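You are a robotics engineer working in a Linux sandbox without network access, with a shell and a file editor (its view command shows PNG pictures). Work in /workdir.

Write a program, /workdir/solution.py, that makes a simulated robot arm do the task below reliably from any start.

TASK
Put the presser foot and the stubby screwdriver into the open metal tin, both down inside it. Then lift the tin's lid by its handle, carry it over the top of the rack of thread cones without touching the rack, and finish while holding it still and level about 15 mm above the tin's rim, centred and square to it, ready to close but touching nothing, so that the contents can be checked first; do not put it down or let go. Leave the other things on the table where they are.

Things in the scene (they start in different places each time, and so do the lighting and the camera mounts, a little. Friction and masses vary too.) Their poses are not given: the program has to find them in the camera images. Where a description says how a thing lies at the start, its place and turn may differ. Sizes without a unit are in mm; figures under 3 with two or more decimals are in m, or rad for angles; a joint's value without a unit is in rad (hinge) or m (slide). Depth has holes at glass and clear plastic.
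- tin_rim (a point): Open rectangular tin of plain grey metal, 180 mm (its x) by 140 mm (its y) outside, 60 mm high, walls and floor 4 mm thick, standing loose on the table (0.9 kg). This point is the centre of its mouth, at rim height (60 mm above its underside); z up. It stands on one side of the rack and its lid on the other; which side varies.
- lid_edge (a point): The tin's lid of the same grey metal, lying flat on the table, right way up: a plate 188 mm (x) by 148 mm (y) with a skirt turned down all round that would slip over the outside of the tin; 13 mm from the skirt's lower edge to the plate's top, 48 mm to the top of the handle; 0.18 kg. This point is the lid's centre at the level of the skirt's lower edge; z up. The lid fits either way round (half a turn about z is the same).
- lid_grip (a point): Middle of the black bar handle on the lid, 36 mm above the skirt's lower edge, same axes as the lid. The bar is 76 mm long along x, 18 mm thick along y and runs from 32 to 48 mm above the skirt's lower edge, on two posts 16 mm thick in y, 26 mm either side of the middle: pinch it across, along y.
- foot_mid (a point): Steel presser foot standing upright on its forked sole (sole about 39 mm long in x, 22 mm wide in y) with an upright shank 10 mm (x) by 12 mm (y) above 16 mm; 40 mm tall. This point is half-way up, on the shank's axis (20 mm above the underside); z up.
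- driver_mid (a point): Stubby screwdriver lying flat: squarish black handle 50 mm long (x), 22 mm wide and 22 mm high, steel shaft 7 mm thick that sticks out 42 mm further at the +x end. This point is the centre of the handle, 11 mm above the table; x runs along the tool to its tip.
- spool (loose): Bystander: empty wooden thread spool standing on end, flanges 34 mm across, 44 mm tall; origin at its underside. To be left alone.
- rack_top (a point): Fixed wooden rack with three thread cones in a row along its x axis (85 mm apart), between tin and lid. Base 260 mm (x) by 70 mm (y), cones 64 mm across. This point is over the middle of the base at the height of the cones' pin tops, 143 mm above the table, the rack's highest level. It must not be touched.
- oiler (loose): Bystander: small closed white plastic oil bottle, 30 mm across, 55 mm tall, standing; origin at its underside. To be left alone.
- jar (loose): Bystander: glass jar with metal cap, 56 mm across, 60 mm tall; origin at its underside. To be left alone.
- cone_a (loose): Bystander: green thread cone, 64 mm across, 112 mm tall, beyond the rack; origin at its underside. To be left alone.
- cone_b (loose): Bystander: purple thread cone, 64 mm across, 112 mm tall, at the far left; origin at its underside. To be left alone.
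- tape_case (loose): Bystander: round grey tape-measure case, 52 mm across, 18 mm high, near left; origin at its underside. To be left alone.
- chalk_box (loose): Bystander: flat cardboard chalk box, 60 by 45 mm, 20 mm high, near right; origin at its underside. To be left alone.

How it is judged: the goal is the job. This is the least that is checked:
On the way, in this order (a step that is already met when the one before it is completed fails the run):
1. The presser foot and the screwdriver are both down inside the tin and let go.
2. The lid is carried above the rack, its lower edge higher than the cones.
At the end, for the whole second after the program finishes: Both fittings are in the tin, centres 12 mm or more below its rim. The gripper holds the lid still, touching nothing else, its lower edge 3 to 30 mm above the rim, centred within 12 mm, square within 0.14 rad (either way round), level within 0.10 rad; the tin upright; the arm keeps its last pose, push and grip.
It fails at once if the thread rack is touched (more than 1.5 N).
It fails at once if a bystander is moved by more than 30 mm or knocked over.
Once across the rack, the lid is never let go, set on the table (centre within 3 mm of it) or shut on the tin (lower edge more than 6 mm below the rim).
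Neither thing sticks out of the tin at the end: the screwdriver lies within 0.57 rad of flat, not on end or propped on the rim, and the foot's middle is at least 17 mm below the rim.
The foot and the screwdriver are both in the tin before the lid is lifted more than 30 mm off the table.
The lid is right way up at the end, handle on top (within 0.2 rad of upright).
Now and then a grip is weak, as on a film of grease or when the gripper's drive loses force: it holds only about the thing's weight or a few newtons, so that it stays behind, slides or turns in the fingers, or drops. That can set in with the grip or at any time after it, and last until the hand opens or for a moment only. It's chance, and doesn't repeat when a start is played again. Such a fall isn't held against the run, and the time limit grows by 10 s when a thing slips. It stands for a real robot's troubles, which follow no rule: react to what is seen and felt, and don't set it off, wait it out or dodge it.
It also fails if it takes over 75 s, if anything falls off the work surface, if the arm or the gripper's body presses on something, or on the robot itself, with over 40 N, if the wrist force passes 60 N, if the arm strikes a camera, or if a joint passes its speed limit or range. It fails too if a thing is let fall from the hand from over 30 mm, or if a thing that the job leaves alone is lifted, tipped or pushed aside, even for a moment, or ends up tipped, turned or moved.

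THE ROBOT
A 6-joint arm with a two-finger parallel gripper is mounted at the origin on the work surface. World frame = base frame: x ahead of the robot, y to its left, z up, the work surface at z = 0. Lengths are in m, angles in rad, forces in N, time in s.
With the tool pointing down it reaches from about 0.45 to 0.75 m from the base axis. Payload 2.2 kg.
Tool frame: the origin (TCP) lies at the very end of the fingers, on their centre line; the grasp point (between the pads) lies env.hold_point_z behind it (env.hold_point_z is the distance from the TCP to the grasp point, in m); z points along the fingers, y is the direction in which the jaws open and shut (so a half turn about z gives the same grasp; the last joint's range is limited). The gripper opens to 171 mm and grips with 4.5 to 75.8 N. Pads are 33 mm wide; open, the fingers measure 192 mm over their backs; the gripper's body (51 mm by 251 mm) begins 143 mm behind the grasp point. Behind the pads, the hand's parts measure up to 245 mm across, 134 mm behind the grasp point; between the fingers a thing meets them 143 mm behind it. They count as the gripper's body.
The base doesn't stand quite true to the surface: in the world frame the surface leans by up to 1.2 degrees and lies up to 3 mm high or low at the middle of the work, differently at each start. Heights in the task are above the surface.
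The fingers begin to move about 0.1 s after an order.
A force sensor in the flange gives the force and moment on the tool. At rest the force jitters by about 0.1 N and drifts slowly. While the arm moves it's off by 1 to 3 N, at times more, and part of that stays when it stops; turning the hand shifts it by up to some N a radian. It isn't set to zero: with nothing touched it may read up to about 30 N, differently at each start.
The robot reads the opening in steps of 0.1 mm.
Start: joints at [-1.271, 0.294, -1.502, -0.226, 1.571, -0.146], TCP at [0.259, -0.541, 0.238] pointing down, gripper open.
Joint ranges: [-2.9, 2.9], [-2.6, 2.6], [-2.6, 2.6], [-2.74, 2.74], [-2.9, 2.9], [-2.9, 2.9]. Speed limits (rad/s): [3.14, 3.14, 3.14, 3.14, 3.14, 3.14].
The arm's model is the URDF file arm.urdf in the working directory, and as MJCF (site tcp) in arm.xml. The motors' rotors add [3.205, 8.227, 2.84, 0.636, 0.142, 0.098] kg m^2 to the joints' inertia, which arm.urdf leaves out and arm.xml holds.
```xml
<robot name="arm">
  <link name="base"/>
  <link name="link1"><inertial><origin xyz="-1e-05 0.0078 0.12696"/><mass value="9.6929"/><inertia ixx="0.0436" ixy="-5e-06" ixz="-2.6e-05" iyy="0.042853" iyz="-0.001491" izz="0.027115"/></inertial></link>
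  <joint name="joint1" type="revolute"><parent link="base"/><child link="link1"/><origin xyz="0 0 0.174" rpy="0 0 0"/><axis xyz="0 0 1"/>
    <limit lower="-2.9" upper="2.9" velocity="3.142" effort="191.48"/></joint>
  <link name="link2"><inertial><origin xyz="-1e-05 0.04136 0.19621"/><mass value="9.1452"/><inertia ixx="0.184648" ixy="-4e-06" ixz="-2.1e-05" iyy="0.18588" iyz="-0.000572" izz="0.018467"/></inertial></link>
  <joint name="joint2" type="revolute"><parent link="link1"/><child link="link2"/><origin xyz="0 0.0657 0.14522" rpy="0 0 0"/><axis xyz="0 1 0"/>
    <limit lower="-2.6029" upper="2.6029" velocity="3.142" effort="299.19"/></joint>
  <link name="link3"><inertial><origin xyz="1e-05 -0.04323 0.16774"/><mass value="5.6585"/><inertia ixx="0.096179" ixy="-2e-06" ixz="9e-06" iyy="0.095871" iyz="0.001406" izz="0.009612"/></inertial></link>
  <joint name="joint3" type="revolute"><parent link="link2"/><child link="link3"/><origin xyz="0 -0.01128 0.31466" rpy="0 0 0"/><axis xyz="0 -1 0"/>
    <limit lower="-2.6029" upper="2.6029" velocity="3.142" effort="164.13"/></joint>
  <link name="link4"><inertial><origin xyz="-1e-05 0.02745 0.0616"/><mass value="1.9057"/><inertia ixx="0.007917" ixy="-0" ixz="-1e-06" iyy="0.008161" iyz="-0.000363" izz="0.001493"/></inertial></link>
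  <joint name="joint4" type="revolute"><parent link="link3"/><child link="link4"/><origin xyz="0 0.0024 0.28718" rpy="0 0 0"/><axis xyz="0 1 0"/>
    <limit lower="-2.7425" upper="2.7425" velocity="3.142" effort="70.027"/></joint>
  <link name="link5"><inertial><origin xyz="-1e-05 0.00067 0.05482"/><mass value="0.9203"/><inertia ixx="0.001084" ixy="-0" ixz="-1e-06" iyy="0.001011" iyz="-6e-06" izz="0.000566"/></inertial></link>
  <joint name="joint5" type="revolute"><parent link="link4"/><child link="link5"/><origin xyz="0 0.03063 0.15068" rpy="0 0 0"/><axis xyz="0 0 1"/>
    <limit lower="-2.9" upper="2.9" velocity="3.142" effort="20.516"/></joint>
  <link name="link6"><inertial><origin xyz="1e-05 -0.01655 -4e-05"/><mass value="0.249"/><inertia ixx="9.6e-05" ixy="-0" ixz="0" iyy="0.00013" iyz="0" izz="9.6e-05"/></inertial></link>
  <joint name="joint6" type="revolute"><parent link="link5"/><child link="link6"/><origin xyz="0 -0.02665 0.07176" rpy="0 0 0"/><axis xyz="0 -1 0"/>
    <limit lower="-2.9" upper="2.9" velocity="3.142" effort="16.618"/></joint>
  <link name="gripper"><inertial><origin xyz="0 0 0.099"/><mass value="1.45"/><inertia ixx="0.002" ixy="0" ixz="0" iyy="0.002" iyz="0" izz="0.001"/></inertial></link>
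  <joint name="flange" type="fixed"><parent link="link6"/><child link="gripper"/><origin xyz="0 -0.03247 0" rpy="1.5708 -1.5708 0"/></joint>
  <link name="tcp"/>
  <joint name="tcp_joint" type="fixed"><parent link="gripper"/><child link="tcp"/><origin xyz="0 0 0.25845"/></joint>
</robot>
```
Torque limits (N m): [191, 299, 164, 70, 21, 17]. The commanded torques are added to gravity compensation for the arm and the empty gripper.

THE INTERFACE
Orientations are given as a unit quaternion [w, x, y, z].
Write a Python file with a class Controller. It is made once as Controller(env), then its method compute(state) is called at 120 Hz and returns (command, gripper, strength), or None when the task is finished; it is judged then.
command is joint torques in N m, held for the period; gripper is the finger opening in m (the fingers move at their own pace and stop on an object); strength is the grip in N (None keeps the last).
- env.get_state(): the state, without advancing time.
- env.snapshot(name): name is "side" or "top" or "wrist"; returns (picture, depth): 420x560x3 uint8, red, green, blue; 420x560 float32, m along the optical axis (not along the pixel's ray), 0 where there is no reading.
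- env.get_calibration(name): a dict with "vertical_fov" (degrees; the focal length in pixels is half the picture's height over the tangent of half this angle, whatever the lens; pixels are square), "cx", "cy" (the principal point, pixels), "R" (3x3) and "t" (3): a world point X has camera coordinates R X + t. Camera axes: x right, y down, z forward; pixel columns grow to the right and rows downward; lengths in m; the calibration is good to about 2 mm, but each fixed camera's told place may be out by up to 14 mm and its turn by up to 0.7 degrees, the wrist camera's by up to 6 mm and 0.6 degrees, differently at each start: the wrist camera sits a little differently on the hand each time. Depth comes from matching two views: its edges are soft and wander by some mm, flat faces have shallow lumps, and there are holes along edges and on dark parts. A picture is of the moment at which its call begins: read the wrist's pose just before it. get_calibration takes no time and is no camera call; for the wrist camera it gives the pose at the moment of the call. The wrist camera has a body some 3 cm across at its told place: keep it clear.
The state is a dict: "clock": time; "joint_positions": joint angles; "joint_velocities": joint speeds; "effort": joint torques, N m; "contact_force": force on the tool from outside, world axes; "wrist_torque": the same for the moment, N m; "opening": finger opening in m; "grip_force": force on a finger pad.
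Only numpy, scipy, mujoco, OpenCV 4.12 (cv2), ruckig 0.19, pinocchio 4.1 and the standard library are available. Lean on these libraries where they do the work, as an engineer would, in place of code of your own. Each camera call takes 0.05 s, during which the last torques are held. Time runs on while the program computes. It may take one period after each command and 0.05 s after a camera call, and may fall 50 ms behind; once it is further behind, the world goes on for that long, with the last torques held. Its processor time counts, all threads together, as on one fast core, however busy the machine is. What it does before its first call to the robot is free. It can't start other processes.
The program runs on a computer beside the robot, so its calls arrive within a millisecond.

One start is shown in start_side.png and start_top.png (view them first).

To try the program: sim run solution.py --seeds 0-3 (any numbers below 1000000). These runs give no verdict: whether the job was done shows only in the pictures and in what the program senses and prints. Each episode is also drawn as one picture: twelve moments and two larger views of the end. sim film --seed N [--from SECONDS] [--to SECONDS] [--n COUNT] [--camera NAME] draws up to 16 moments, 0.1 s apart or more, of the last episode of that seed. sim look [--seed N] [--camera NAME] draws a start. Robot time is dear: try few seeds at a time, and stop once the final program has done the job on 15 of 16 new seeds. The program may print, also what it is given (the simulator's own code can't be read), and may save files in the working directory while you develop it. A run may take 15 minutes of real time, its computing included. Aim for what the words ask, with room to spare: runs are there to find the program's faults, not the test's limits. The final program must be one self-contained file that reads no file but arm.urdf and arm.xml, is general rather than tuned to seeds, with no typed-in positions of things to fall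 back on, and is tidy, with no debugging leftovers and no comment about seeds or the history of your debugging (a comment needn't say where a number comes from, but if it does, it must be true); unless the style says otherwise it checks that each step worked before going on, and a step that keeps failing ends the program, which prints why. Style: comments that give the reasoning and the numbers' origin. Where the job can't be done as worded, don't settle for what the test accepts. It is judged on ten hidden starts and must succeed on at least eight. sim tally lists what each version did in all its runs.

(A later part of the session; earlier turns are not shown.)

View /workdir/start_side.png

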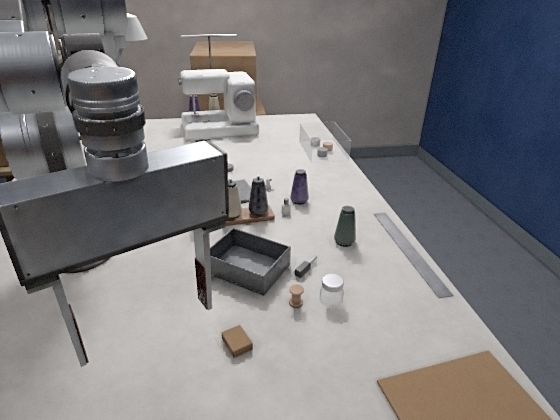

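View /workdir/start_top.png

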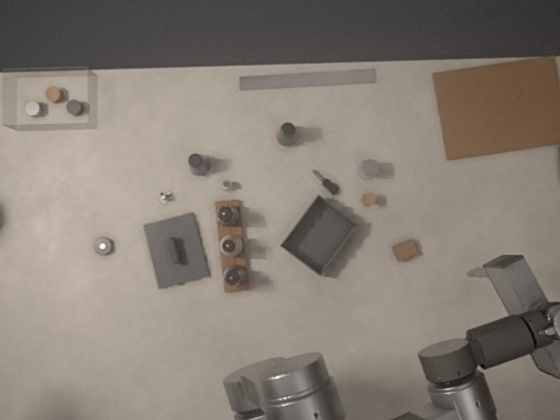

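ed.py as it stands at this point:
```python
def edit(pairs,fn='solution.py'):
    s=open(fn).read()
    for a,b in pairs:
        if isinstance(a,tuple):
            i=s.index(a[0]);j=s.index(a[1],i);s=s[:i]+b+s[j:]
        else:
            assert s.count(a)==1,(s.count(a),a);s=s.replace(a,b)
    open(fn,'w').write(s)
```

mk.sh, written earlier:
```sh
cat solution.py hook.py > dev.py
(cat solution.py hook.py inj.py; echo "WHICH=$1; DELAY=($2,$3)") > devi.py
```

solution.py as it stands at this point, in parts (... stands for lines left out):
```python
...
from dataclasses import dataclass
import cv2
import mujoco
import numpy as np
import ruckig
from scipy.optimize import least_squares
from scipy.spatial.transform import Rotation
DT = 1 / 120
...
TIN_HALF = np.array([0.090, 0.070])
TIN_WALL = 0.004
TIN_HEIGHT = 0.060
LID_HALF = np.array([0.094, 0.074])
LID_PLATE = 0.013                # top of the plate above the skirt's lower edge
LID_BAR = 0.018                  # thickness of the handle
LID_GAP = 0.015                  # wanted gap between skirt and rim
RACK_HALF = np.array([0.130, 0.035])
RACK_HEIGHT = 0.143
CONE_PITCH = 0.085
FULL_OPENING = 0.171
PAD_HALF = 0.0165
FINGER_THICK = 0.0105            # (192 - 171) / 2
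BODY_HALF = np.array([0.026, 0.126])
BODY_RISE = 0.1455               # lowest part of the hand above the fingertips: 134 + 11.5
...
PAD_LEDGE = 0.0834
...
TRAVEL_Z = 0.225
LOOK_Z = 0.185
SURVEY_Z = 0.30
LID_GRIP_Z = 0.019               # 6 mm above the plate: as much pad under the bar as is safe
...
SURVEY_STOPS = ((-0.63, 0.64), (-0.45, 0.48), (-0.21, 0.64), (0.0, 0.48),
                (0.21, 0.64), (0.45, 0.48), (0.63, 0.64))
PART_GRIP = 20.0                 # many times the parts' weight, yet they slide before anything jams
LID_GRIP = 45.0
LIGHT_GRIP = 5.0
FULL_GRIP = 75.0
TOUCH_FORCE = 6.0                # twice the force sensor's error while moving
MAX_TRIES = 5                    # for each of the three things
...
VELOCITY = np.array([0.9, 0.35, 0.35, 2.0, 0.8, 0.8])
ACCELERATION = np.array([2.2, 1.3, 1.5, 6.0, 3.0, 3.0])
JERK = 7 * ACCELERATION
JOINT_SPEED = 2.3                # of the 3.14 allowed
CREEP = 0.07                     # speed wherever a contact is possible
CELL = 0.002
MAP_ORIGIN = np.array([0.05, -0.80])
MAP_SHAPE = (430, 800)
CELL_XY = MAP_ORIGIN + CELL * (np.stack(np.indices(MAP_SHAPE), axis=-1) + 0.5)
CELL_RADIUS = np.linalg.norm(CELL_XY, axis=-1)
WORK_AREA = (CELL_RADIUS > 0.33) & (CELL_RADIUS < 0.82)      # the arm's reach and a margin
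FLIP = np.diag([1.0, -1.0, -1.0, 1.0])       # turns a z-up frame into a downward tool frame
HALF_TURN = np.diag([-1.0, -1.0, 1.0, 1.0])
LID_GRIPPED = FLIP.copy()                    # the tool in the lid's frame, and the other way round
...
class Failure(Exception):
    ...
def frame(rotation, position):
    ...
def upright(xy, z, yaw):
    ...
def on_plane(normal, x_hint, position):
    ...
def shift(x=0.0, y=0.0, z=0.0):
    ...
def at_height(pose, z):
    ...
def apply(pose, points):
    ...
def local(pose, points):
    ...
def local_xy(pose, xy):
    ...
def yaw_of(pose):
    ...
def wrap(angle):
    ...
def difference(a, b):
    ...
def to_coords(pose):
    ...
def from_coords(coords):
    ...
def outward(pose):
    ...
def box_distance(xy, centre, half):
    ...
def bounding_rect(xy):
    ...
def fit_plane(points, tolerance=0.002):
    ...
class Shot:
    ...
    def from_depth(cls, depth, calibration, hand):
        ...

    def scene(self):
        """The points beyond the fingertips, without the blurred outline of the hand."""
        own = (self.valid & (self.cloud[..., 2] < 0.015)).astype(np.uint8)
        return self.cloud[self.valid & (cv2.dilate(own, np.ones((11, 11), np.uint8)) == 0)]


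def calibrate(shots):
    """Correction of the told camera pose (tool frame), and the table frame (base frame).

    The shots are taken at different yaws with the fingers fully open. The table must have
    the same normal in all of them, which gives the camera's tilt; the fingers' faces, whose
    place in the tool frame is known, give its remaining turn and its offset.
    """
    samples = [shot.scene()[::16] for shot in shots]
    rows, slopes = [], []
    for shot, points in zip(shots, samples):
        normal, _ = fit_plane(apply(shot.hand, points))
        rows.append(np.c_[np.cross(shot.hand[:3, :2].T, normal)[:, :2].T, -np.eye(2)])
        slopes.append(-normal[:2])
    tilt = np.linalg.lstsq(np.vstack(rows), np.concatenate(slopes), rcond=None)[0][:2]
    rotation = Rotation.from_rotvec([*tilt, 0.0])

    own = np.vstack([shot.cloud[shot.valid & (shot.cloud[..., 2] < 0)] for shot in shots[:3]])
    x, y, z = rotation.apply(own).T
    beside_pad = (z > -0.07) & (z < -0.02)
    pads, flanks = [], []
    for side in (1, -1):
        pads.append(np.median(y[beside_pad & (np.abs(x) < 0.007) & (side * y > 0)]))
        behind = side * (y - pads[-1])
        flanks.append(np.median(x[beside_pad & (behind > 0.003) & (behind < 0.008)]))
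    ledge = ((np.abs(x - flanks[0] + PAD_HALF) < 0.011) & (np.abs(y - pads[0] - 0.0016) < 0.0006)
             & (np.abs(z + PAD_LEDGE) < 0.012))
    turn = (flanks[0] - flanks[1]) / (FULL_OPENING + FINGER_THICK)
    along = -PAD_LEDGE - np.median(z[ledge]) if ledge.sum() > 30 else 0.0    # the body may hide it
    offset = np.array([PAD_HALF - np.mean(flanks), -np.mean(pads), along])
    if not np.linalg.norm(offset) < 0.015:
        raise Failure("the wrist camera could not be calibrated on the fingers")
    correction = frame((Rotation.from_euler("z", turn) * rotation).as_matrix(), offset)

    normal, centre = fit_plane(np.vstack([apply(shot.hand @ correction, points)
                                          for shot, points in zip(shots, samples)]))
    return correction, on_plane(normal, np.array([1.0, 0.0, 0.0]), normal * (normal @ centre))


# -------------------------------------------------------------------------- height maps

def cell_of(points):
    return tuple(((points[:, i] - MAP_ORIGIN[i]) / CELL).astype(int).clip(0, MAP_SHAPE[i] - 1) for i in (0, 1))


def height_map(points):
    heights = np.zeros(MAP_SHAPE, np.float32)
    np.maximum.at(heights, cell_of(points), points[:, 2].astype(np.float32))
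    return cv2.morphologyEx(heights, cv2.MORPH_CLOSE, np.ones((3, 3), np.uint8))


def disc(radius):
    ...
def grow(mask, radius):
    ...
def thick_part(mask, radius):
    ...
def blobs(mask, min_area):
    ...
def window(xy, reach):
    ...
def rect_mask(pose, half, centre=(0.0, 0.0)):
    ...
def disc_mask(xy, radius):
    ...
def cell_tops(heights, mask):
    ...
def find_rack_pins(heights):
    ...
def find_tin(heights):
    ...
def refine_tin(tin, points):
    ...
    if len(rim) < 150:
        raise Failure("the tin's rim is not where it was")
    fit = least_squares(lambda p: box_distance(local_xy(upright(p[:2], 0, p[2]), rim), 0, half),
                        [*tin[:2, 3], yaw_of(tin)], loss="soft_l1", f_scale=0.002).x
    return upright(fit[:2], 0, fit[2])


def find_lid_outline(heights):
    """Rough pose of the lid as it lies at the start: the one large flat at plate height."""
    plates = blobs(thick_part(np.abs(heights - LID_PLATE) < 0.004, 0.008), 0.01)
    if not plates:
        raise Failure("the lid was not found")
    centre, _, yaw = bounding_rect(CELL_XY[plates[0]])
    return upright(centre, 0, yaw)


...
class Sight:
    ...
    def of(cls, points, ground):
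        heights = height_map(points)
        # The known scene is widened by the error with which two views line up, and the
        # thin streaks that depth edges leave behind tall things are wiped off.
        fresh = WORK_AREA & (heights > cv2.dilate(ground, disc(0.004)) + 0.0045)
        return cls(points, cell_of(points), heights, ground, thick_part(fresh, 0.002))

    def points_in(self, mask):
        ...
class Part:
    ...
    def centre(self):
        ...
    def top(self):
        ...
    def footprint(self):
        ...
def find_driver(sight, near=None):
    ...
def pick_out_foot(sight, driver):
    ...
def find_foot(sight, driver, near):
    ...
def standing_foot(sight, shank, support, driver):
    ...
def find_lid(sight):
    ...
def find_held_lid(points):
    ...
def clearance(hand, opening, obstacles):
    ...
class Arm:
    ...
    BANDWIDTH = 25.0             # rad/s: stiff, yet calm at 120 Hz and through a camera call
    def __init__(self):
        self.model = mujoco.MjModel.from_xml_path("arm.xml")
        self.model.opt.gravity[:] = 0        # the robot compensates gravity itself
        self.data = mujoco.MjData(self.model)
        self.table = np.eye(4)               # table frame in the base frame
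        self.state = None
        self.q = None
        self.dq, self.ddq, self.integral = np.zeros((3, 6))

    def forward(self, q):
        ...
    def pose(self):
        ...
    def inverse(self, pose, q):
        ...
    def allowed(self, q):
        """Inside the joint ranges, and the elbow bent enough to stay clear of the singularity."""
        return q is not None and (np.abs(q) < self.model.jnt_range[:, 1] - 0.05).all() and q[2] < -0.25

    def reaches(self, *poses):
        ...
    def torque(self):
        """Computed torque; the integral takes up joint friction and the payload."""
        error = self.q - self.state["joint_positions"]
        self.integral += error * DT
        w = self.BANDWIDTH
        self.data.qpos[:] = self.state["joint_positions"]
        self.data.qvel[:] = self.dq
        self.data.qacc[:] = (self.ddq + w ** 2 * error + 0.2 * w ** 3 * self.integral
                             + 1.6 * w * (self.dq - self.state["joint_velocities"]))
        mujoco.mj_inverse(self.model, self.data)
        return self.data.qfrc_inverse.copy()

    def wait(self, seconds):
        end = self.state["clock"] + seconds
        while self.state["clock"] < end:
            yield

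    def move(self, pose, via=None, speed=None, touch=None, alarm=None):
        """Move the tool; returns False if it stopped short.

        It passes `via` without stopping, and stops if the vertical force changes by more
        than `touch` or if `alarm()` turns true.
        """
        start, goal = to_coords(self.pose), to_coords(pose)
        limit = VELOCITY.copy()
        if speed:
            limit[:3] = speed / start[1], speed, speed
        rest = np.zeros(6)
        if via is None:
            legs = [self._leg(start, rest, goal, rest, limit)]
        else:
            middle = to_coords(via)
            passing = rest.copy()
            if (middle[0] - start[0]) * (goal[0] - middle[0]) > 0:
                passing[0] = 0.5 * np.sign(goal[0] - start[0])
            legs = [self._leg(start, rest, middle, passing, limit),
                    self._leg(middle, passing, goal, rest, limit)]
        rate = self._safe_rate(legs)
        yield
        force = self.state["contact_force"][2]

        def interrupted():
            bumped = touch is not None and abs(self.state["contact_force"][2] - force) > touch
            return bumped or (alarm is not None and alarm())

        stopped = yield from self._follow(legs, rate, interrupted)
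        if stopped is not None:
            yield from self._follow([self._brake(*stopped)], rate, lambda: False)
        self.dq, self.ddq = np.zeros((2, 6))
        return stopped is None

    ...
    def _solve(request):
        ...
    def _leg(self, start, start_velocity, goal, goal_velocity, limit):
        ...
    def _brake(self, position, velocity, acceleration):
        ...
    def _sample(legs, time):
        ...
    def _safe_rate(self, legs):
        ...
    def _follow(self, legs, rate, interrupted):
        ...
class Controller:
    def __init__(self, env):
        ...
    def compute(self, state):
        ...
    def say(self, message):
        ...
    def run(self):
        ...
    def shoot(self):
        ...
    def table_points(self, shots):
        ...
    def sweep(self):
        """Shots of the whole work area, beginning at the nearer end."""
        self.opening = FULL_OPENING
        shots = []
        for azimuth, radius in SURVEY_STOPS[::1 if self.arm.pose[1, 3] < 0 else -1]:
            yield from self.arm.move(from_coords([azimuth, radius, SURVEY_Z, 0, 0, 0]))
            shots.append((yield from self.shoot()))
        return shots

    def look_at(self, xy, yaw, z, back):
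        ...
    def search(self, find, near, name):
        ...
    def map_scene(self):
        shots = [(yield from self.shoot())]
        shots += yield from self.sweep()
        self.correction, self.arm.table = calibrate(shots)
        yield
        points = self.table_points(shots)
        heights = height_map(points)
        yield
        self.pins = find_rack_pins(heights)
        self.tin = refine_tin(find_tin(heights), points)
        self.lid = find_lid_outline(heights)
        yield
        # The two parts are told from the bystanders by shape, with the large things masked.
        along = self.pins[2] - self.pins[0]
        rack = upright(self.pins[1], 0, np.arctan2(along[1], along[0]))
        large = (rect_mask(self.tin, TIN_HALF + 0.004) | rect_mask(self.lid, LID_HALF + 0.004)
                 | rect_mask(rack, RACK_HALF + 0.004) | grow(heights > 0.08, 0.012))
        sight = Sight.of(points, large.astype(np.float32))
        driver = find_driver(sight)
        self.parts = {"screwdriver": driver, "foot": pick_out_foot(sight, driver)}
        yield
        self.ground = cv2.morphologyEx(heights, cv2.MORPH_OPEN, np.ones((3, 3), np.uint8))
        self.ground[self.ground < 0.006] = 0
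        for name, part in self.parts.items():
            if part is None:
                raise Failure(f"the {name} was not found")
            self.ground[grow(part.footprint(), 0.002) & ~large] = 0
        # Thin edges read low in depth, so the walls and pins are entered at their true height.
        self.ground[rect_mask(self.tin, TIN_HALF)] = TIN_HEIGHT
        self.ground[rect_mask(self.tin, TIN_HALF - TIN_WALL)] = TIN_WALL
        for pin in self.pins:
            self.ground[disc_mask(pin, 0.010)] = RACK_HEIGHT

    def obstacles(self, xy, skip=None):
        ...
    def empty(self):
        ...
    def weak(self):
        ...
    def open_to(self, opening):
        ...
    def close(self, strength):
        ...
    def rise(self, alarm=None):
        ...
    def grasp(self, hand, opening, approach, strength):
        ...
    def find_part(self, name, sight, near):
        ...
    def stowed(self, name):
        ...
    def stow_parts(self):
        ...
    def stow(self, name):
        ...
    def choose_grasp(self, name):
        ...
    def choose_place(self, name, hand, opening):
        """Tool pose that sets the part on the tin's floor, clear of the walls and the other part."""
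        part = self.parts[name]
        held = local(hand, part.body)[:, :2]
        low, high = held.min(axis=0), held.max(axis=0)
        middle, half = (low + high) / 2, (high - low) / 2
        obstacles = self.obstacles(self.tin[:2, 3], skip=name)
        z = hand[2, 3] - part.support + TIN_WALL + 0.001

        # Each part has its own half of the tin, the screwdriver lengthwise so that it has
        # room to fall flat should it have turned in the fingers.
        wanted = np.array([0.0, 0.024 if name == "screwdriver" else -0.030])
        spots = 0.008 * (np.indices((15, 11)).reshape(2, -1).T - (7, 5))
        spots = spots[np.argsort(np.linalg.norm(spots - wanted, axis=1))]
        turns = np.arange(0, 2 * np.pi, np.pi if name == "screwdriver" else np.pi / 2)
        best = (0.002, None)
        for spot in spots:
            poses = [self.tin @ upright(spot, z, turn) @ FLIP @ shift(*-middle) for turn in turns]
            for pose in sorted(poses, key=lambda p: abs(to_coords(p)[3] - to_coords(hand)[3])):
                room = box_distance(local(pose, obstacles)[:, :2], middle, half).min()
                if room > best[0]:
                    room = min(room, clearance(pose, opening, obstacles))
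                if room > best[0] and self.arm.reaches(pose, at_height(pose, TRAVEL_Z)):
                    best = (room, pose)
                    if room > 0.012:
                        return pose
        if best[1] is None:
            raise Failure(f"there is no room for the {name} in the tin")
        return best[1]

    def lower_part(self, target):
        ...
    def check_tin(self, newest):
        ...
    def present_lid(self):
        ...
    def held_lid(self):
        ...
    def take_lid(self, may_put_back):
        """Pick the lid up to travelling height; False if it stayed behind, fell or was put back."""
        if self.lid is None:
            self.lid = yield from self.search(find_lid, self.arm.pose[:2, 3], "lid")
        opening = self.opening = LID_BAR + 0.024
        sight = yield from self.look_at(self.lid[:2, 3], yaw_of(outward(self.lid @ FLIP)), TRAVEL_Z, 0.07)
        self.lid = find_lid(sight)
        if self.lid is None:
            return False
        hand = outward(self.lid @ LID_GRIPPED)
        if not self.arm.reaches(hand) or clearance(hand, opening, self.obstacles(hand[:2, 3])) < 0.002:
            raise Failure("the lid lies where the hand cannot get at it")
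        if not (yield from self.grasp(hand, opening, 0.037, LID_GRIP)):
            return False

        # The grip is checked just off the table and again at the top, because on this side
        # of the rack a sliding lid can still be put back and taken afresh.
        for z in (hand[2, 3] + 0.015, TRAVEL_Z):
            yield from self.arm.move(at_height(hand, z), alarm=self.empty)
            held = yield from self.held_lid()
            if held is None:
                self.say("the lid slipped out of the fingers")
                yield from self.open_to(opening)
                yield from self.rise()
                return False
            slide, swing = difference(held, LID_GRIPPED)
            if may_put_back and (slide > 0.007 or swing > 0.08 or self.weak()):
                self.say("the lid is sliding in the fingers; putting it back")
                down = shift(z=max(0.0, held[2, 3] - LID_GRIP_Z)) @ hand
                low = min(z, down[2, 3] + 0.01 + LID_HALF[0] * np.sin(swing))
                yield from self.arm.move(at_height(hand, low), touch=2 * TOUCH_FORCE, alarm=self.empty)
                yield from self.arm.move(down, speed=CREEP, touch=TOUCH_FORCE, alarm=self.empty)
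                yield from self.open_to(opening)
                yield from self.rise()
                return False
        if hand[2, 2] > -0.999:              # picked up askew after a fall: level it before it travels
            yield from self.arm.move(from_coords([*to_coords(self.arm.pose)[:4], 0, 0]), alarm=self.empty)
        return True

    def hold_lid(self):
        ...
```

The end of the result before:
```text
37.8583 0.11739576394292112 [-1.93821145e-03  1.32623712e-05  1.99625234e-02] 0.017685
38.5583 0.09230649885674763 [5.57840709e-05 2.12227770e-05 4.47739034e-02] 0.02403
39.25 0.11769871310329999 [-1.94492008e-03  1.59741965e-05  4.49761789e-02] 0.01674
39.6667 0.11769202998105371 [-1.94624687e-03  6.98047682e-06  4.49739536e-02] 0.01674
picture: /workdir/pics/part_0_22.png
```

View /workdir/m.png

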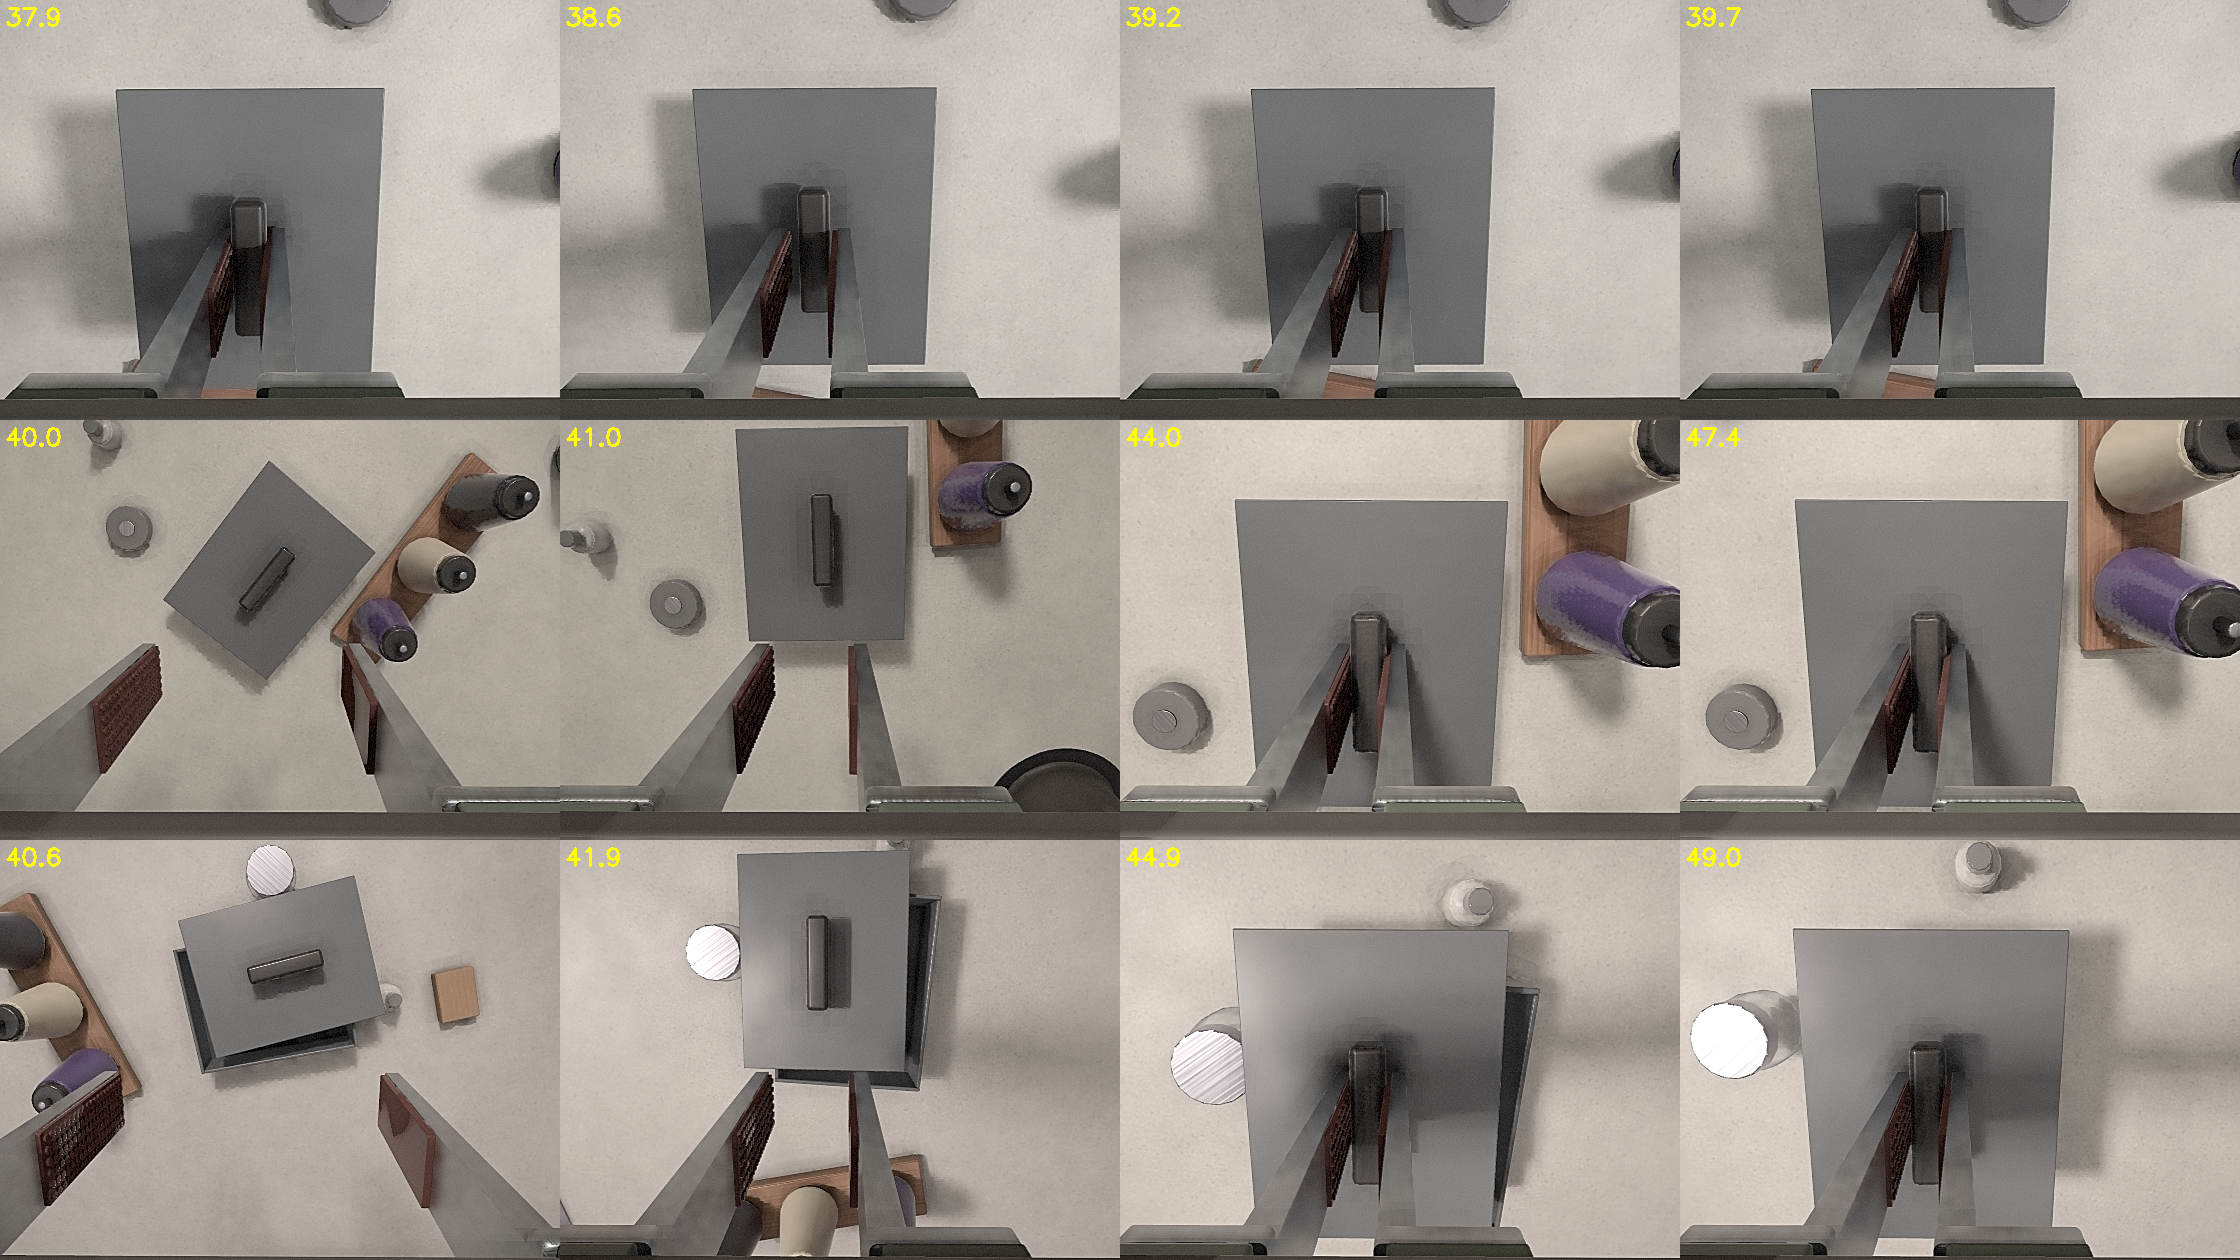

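```bash
cd /workdir; python - <<'E'
from ed import edit
edit([("key=lambda p: abs(to_coords(p)[3] - to_coords(hand)[3])):","key=lambda pose: abs(to_coords(pose)[3])):")])
E
cat > rep.py <<'E'
import pickle,sys,glob,numpy as np,cv2
import solution as S
from solution import *
np.set_printoptions(precision=3,suppress=True,linewidth=170)
def load(fn):
    D=pickle.load(open(fn,'rb'));c=Controller(None)
    shots=[Shot.from_depth(v['z'],v['k'],c.arm.forward(v['st']['joint_positions'])) for v in D['v']]
    def one():
        return shots[0]; yield
    def rest():
        return shots[1:8]; yield
    c.shoot=one;c.sweep=rest
    for _ in c.map_scene(): pass
    return D,c,shots
if __name__=='__main__':
  o=S.pick_out_foot
  def spy(sight,driver):
    print(' peaks',[(round(sight.heights[b].max()*1e3),int(b.sum()*4),len(sight.points_in(b))) for b in blobs(sight.fresh&(sight.heights>.026),6e-5) if sight.heights[b].max()<.06])
    print(' blocks',[(bounding_rect(CELL_XY[b])[1]*1e3).round().tolist() for b in blobs(thick_part(sight.fresh&(sight.heights>.015),.006),5e-4)])
    return o(sight,driver)
  S.pick_out_foot=spy
  for fn in sys.argv[1:]:
    D,c,shots=load(fn);L=np.array(D['log'])
    print(fn,'trk',abs(L[:,1:7]-L[:,7:13]).max().round(4),'q3',L[:,3].min().round(2),L[:,3].max().round(2),'q6',abs(L[:,6]).max().round(2),'r',[np.linalg.norm(p).round(2) for p in (c.tin[:2,3],c.lid[:2,3],*[p.centre for p in c.parts.values()])])
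E
python rep.py data/r_*.pkl
cat > fuzz.py <<'E'
from solution import *
r=np.random.default_rng(0);a=Arm();bad=0;rest=np.zeros(6);T=0
for i in range(40000):
    s=r.uniform([-.8,.4,0,-1.6,-.01,-.01],[.8,.75,.3,1.6,.01,.01]);g=s+r.normal(size=6)*10.**r.uniform(-8,-.3,6)*(r.random(6)<.7)
    lim=VELOCITY.copy()
    if i%2: lim[:3]=.07/s[1],.07,.07
    try:
        p=rest.copy()
        if i%5==0 and i%2==0:p[0]=.5*np.sign(g[0]-s[0])
        l=a._leg(s,rest,g,p,lim);b=a._brake(*l.at_time(r.uniform(0,l.duration)));T=max(T,b.duration);a._leg(s,p,g,rest,lim)
        assert np.abs(np.array(l.at_time(l.duration)[0])-g).max()<1e-5
    except Exception as e: bad+=1;err=e
print(bad,T,err if bad else '')
E
python fuzz.py
(cat solution.py hook.py; cat <<'E'
class Controller(Controller):
    first=True
    def grasp(s,hand,o,a,f):
        if s.first:
            s.first=False; ang=.75*(1 if s.env.id%2 else -1); s.say(f'TILT {ang}')
            hand=shift(z=.010)@hand@frame(Rotation.from_euler('y',ang).as_matrix(),[0,0,0]); a=.05
        return (yield from super().grasp(hand,o,a,f))
    def present_lid(s):
        return; yield
E
) > devt.py; sim run devt.py --seeds 10,11,15
```

```text
 peaks [(45, 916, 3432), (56, 816, 3450), (41, 196, 347)]
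 blocks [[64.0, 47.0], [52.0, 51.0], [50.0, 48.0], [52.0, 26.0], [32.0, 31.0], [32.0, 30.0]]
data/r_51963.pkl trk 0.0052 q3 -2.18 -1.07 q6 1.88 r [np.float64(0.62), np.float64(0.51), np.float64(0.66), np.float64(0.63)]
 peaks [(45, 980, 3884), (56, 672, 982), (41, 224, 986)]
 blocks [[61.0, 49.0], [53.0, 50.0], [51.0, 49.0], [52.0, 24.0], [34.0, 32.0], [30.0, 24.0]]
data/r_52095.pkl trk 0.0093 q3 -2.41 -1.13 q6 2.76 r [np.float64(0.47), np.float64(0.45), np.float64(0.61), np.float64(0.64)]
 peaks [(45, 896, 1910), (56, 572, 1269), (41, 260, 907)]
 blocks [[62.0, 49.0], [51.0, 51.0], [49.0, 49.0], [52.0, 26.0], [30.0, 30.0], [27.0, 22.0]]
data/r_52725.pkl trk 0.0072 q3 -2.07 -1.12 q6 2.84 r [np.float64(0.56), np.float64(0.54), np.float64(0.68), np.float64(0.63)]
 peaks [(45, 920, 2867), (56, 712, 2266), (41, 256, 1125)]
 blocks [[63.0, 48.0], [50.0, 50.0], [49.0, 48.0], [49.0, 23.0], [32.0, 32.0], [28.0, 28.0]]
data/r_52790.pkl trk 0.0062 q3 -2.52 -1.13 q6 2.84 r [np.float64(0.44), np.float64(0.47), np.float64(0.64), np.float64(0.61)]
 peaks [(45, 900, 2421), (56, 736, 2321), (41, 232, 932)]
 blocks [[59.0, 47.0], [52.0, 51.0], [48.0, 48.0], [51.0, 23.0], [32.0, 32.0], [31.0, 29.0]]
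data/r_53136.pkl trk 0.0051 q3 -2.5 -1.13 q6 1.91 r [np.float64(0.44), np.float64(0.53), np.float64(0.66), np.float64(0.64)]
 peaks [(45, 972, 3536), (57, 776, 2748), (41, 252, 1034)]
 blocks [[62.0, 49.0], [52.0, 49.0], [49.0, 49.0], [52.0, 25.0], [34.0, 32.0], [30.0, 30.0]]
data/r_53191.pkl trk 0.0177 q3 -2.0 -1.13 q6 0.18 r [np.float64(0.45), np.float64(0.57), np.float64(0.65), np.float64(0.65)]
 peaks [(45, 956, 3717), (56, 684, 2103), (41, 224, 553)]
 blocks [[62.0, 47.0], [50.0, 50.0], [51.0, 49.0], [50.0, 24.0], [34.0, 32.0], [28.0, 28.0]]
data/r_53755.pkl trk 0.0048 q3 -2.4 -1.13 q6 2.04 r [np.float64(0.46), np.float64(0.55), np.float64(0.61), np.float64(0.68)]
 peaks [(45, 920, 3782), (56, 764, 2029), (41, 232, 1042)]
 blocks [[64.0, 46.0], [54.0, 49.0], [49.0, 48.0], [53.0, 24.0], [33.0, 33.0], [31.0, 28.0]]
data/r_53987.pkl trk 0.0115 q3 -2.43 -1.13 q6 1.53 r [np.float64(0.46), np.float64(0.5), np.float64(0.68), np.float64(0.68)]
 peaks [(45, 968, 3191), (57, 776, 2018), (41, 228, 428)]
 blocks [[64.0, 48.0], [52.0, 52.0], [48.0, 48.0], [52.0, 25.0], [32.0, 32.0], [30.0, 28.0]]
data/r_54353.pkl trk 0.0049 q3 -2.27 -1.01 q6 1.2 r [np.float64(0.54), np.float64(0.48), np.float64(0.64), np.float64(0.69)]
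 peaks [(56, 808, 3187), (45, 772, 1200), (41, 224, 541)]
 blocks [[65.0, 46.0], [54.0, 49.0], [50.0, 46.0], [52.0, 25.0], [32.0, 30.0], [30.0, 30.0]]
data/r_54656.pkl trk 0.0062 q3 -2.0 -1.13 q6 0.18 r [np.float64(0.6), np.float64(0.44), np.float64(0.58), np.float64(0.64)]
 peaks [(45, 904, 2183), (56, 768, 2542), (41, 252, 903)]
 blocks [[64.0, 47.0], [52.0, 49.0], [50.0, 50.0], [52.0, 24.0], [32.0, 32.0], [30.0, 28.0]]
data/r_55485.pkl trk 0.0053 q3 -2.34 -1.13 q6 2.13 r [np.float64(0.6), np.float64(0.46), np.float64(0.63), np.float64(0.6)]
 peaks [(46, 948, 2988), (55, 640, 1354), (41, 264, 991)]
 blocks [[64.0, 48.0], [52.0, 48.0], [50.0, 50.0], [54.0, 26.0], [34.0, 31.0], [30.0, 23.0]]
data/r_56986.pkl trk 0.0234 q3 -2.52 -1.13 q6 1.27 r [np.float64(0.43), np.float64(0.42), np.float64(0.64), np.float64(0.67)]
0 0.2427859058216189 
seed 10: ran (34.5 s, 0.5 s of it while the program computed)
  peaks (forces smoothed over 0.04 s; joint_speed as a share of its limit): {'wrist_N': 11.26, 'joint_speed': 0.74}
  printed:
    [ 10.5 s] grasp screwdriver [ 0.4769 -0.47    0.0051] yaw -0.62 open 0.042 n 10 room 0.057
    [ 10.5 s] TILT 0.75
    [ 13.8 s] closed 0.0219 20.0
    [ 18.0 s] the part touched down early; easing the grip to let it settle
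    [ 21.5 s] the screwdriver is down in the tin
    [ 23.6 s] grasp foot [0.5133 0.3542 0.017 ] yaw -0.17 open 0.032 n 6 room 0.043
    [ 26.1 s] closed 0.0099 20.0
    [ 33.1 s] the foot is down in the tin
    [ 33.1 s] both parts are seen down in the tin
    id 51963 cal [ 3.2  3.8 -1.8]
seed 11: ran (10.57 s, 0.52 s of it while the program computed)
  peaks (forces smoothed over 0.04 s; joint_speed as a share of its limit): {'wrist_N': 3.77, 'joint_speed': 0.54}
  printed:
    [  9.3 s] grasp screwdriver [0.4662 0.4882 0.0052] yaw 1.48 open 0.042 n 10 room 0.026
    [  9.3 s] TILT -0.75
    [  9.3 s] giving up: a move would leave the arm's reach
    id 53136 cal [ 4.8 -3.  -1.3]
seed 15: ran (36.67 s, 0.49 s of it while the program computed)
  peaks (forces smoothed over 0.04 s; joint_speed as a share of its limit): {'wrist_N': 6.84, 'joint_speed': 0.67}
  printed:
    [  9.5 s] grasp screwdriver [0.4782 0.449  0.005 ] yaw -0.47 open 0.042 n 10 room 0.044
    [  9.5 s] TILT 0.75
    [ 12.8 s] closed 0.0219 20.0
    [ 13.3 s] the screwdriver slipped out of the fingers
    [ 15.6 s] grasp screwdriver [0.478  0.4496 0.0051] yaw -0.49 open 0.042 n 10 room 0.043
    [ 18.0 s] closed 0.0219 20.0
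    [ 24.5 s] the screwdriver is down in the tin
    [ 26.3 s] grasp foot [ 0.6052 -0.2196  0.017 ] yaw 0.52 open 0.032 n 6 room 0.032
    [ 28.7 s] closed 0.0099 20.0
    [ 35.4 s] the foot is down in the tin
    [ 35.4 s] both parts are seen down in the tin
    id 53191 cal [0.1 5.5 5.1]
seed 10 drawn, picture: /workdir/pics/film_22_10.png
seed 11 drawn, picture: /workdir/pics/film_22_11.png
seed 15 drawn, picture: /workdir/pics/film_22_15.png
3 run
```

```bash
cd /workdir; python - <<'E'
from rep import *
for i in (56986,53987,52095,52725):
    D=pickle.load(open(f'data/r_{i}.pkl','rb'));L=np.array(D['log']);e=L[:,7:13]-L[:,1:7];k=abs(e).max(1).argmax();a=Arm()
    print(i,'min q3 at',L[L[:,3].argmin(),0])
    for j in range(k-24,k+24,4):
        if i==56986 or j==k:print('%.2f'%L[j,0],e[j]*1e3,L[j,1:7],a.forward(L[j,1:7])[:3,3],L[j,13:])
a=Arm()
for z in (.005,.019,.1,.185,.225):
    for r in (.36,.38,.39,.40,.41,.42,.44):
        q=a.inverse(from_coords([.5,r,z,0,0,0]),np.array([.5,.3,-1.5,-.23,1.57,0]));print(z,r,q[1:4],end=' | ')
    print()
E
```

```text
56986 min q3 at 16.0833
7.48 [ 0.449  0.765  0.175 -0.21   0.348 -0.02 ] [ 0.492  0.406 -1.132  0.033  1.57  -0.137] [0.517 0.377 0.3  ] [-6.343  3.647 -0.549  0.171  0.   ]
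7.52 [ 0.463  0.734  0.021 -0.196  0.5   -0.069] [ 0.492  0.406 -1.131  0.033  1.57  -0.137] [0.517 0.377 0.3  ] [-6.688  2.994 -0.161  0.171  0.   ]
7.55 [ 0.3    0.642 -0.289 -0.128  0.583 -0.094] [ 0.493  0.406 -1.131  0.033  1.57  -0.137] [0.517 0.377 0.301] [-6.674  2.782  0.111  0.171  0.   ]
7.58 [-0.04   0.318 -0.582  0.001  0.474 -0.1  ] [ 0.493  0.407 -1.131  0.033  1.57  -0.137] [0.517 0.377 0.3  ] [-6.379  3.333  0.462  0.171  0.   ]
7.62 [-0.313 -0.04  -0.504 -0.106  0.395 -0.096] [ 0.493  0.407 -1.131  0.033  1.57  -0.137] [0.517 0.377 0.3  ] [-7.17   3.576  0.442  0.171  0.   ]
7.94 [-1.119 -0.409 -2.847 -0.279 -1.215 -0.102] [ 0.494  0.407 -1.128  0.033  1.572 -0.137] [0.517 0.378 0.301] [-6.449  4.057 -0.557  0.171  0.   ]
8.37 [ 5.606 -1.429 23.36  -6.718 -4.082 -0.145] [ 0.487  0.408 -1.155  0.039  1.575 -0.137] [0.51  0.371 0.286] [-9.394 -1.201 -8.396  0.171  0.   ]
8.40 [ 4.81  -4.691 17.887 -7.494 -2.373 -0.122] [ 0.488  0.412 -1.149  0.04   1.573 -0.137] [0.511 0.371 0.286] [ -5.306   0.422 -12.069   0.171   0.   ]
8.43 [ 1.017 -3.515  5.04  -4.296 -2.415  0.017] [ 0.491  0.41  -1.138  0.036  1.573 -0.135] [0.515 0.375 0.294] [-5.203  4.081 -5.564  0.171  0.   ]
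8.47 [-3.058  2.144 -7.042  0.001 -2.71   0.265] [ 0.493  0.404 -1.129  0.029  1.573 -0.132] [0.518 0.379 0.304] [-8.86   6.319  6.526  0.171  0.   ]
8.50 [ -5.02    5.774 -14.189   3.41   -2.329   0.516] [ 0.491  0.399 -1.128  0.021  1.573 -0.126] [0.522 0.379 0.309] [-9.516  7.846 14.145  0.168  0.   ]
8.53 [ -4.119   4.086 -13.754   3.308  -1.218   0.643] [ 0.484  0.399 -1.139  0.013  1.571 -0.117] [0.524 0.374 0.306] [-8.565  8.24  13.176  0.165  0.   ]
53987 min q3 at 16.6917
8.38 [-1.774 -1.142 11.469 -2.155 -0.027 -0.139] [ 0.495  0.408 -1.143  0.035  1.571 -0.137] [0.513 0.376 0.293] [ -1.194  -7.764 -16.06    0.171   0.   ]
52095 min q3 at 33.9417
8.28 [-0.637 -1.051  9.281 -3.426  0.098 -0.093] [ 0.494  0.408 -1.141  0.036  1.571 -0.137] [0.513 0.375 0.294] [ 2.649  2.295 -5.473  0.171  0.   ]
52725 min q3 at 35.7833
8.28 [-0.274 -0.9    7.193 -4.362  0.546 -0.102] [ 0.493  0.408 -1.138  0.037  1.57  -0.137] [0.514 0.375 0.295] [-21.209   8.389  -4.81    0.171   0.   ]
0.005 0.36 [ 0.395 -2.727 -1.551] | 0.005 0.38 [ 0.402 -2.655 -1.487] | 0.005 0.39 [ 0.409 -2.619 -1.458] | 0.005 0.4 [ 0.417 -2.583 -1.43 ] | 0.005 0.41 [ 0.426 -2.547 -1.403] | 0.005 0.42 [ 0.437 -2.511 -1.377] | 0.005 0.44 [ 0.459 -2.439 -1.327] | 
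0.019 0.36 [ 0.285 -2.723 -1.437] | 0.019 0.38 [ 0.308 -2.652 -1.389] | 0.019 0.39 [ 0.321 -2.616 -1.367] | 0.019 0.4 [ 0.335 -2.58  -1.344] | 0.019 0.41 [ 0.349 -2.544 -1.322] | 0.019 0.42 [ 0.363 -2.509 -1.301] | 0.019 0.44 [ 0.393 -2.436 -1.259] | 
0.1 0.36 [-0.228 -2.609 -0.811] | 0.1 0.38 [-0.144 -2.551 -0.836] | 0.1 0.39 [-0.106 -2.52  -0.844] | 0.1 0.4 [-0.07  -2.489 -0.849] | 0.1 0.41 [-0.035 -2.458 -0.852] | 0.1 0.42 [-0.002 -2.425 -0.853] | 0.1 0.44 [ 0.061 -2.36  -0.85 ] | 
0.185 0.36 [-0.474 -2.388 -0.343] | 0.185 0.38 [-0.387 -2.343 -0.386] | 0.185 0.39 [-0.345 -2.319 -0.403] | 0.185 0.4 [-0.305 -2.295 -0.419] | 0.185 0.41 [-0.266 -2.269 -0.432] | 0.185 0.42 [-0.228 -2.242 -0.443] | 0.185 0.44 [-0.155 -2.186 -0.46 ] | 
0.225 0.36 [-0.519 -2.264 -0.175] | 0.225 0.38 [-0.437 -2.224 -0.217] | 0.225 0.39 [-0.397 -2.203 -0.235] | 0.225 0.4 [-0.358 -2.18  -0.251] | 0.225 0.41 [-0.32  -2.156 -0.265] | 0.225 0.42 [-0.283 -2.132 -0.278] | 0.225 0.44 [-0.21  -2.079 -0.298] |
```

```bash
cd /workdir; python - <<'E'
from ed import edit
edit([
("self.model.jnt_range[:, 1] - 0.05).all()","self.model.jnt_range[:, 1] - 0.02).all()"),
("""        self.q = None
""","""        self.q = None                        # commanded joint angles
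        self.resting = False
"""),
('''and the payload."""
''','''and the payload."""
        if self.resting:
            return np.zeros(6)
'''),
("""    def move(self, pose, via""",'''    def rest(self):
        """Precedes a long computation, during which the last torque is held.

        A stale correction would push the arm away; with none, joint friction keeps it still.
        """
        yield from self.wait(0.1)
        self.resting = True
        yield
        self.resting = False

    def move(self, pose, via'''),
("""            shots.append((yield from self.shoot()))
""","""            shots.append((yield from self.shoot()))
        yield from self.arm.rest()
"""),
("calibrate(shots)\n        yield\n","calibrate(shots)\n"),
("height_map(points)\n        yield\n","height_map(points)\n"),
("find_lid_outline(heights)\n        yield\n","find_lid_outline(heights)\n"),
("pick_out_foot(sight, driver)}\n        yield\n","pick_out_foot(sight, driver)}\n"),
("""            self.ground[disc_mask(pin, 0.010)] = RACK_HEIGHT
""","""            self.ground[disc_mask(pin, 0.010)] = RACK_HEIGHT
        yield from self.arm.wait(0.1)
"""),
(("        hand = outward(self.lid @ LID_GRIPPED)","        if not (yield from self.grasp(hand, opening, 0.037"),'''        # The middle of the bar is best, since the lid then hangs level even from a weak grip.
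        for along in (0.0, 0.018, -0.018):
            hand = outward(self.lid @ LID_GRIPPED) @ shift(along)
            if self.arm.reaches(hand) and clearance(hand, opening, self.obstacles(hand[:2, 3])) > 0.002:
                break
        else:
            raise Failure("the lid lies where the hand cannot get at it")
'''),
("slide, swing = difference(held, LID_GRIPPED)","slide, swing = difference(held, shift(-along) @ LID_GRIPPED)"),
("the lid is sliding in the fingers; putting it back","the grip on the lid is weak or sliding; putting it back"),
])
E
sh mk.sh 1 1 2; sim run dev.py --seeds 21 | grep -v held; python rep.py data/r_56986.pkl | tail -1; sim run solution.py --seeds 100-103
```

```text
seed 21: ran (40.83 s, 0.72 s of it while the program computed)
  peaks (forces smoothed over 0.04 s; joint_speed as a share of its limit): {'wrist_N': 5.27, 'joint_speed': 0.61}
  printed:
    [  9.6 s] grasp screwdriver [0.6059 0.1579 0.0088] yaw -0.25 open 0.042 n 10 room 0.011
    [ 11.9 s] closed 0.0219 20.0
    [ 18.3 s] the screwdriver is down in the tin
    [ 20.1 s] grasp foot [ 0.6297 -0.2297  0.017 ] yaw -0.80 open 0.032 n 6 room 0.080
    [ 22.5 s] closed 0.0103 20.0
    [ 29.5 s] the foot is down in the tin
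    [ 29.5 s] both parts are seen down in the tin
    [ 34.0 s] closed 0.0177 45.0
    [ 39.5 s] holding the lid 15.0 mm above the rim
    id 56986 cal [-2.1 -1.3  2.7]
seed 21 drawn, picture: /workdir/pics/film_23_21.png
1 run
 blocks [[64.0, 48.0], [52.0, 48.0], [50.0, 50.0], [54.0, 26.0], [34.0, 31.0], [30.0, 23.0]]
seed 100: ran (39.54 s, 0.44 s of it while the program computed)
  peaks (forces smoothed over 0.04 s; joint_speed as a share of its limit): {'wrist_N': 6.48, 'joint_speed': 0.63}
  printed:
    [ 18.2 s] the screwdriver is down in the tin
    [ 28.6 s] the foot is down in the tin
    [ 28.6 s] both parts are seen down in the tin
    [ 38.2 s] holding the lid 15.0 mm above the rim
seed 101: ran (41.65 s, 0.57 s of it while the program computed)
  peaks (forces smoothed over 0.04 s; joint_speed as a share of its limit): {'wrist_N': 4.78, 'joint_speed': 0.64}
  printed:
    [ 20.1 s] the screwdriver is down in the tin
    [ 30.2 s] the foot is down in the tin
    [ 30.2 s] both parts are seen down in the tin
    [ 40.4 s] holding the lid 15.0 mm above the rim
seed 102: ran (41.54 s, 0.41 s of it while the program computed)
  peaks (forces smoothed over 0.04 s; joint_speed as a share of its limit): {'wrist_N': 5.37, 'joint_speed': 0.65}
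  printed:
    [ 19.2 s] the screwdriver is down in the tin
    [ 30.5 s] the foot is down in the tin
    [ 30.5 s] both parts are seen down in the tin
    [ 40.2 s] holding the lid 15.0 mm above the rim
seed 103: ran (40.68 s, 0.62 s of it while the program computed)
  peaks (forces smoothed over 0.04 s; joint_speed as a share of its limit): {'wrist_N': 4.09, 'joint_speed': 0.65}
  printed:
    [ 19.1 s] the screwdriver is down in the tin
    [ 29.2 s] the foot is down in the tin
    [ 29.2 s] both parts are seen down in the tin
    [ 39.4 s] holding the lid 15.0 mm above the rim
seed 100 drawn, picture: /workdir/pics/film_27_100.png
seed 101 drawn, picture: /workdir/pics/film_27_101.png
seed 102 drawn, picture: /workdir/pics/film_27_102.png
seed 103 drawn, picture: /workdir/pics/film_27_103.png
4 run
Traceback (most recent call last):
  File "/workdir/rep.py", line 23, in <module>
    D,c,shots=load(fn);L=np.array(D['log'])
              ~~~~^^^^
  File "/workdir/rep.py", line 13, in load
    for _ in c.map_scene(): pass
             ~~~~~~~~~~~^^
  File "/workdir/solution.py", line 837, in map_scene
    yield from self.arm.wait(0.1)
  File "/workdir/solution.py", line 624, in wait
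    end = self.state["clock"] + seconds
          ~~~~~~~~~~^^^^^^^^^
TypeError: 'NoneType' object is not subscriptable
```

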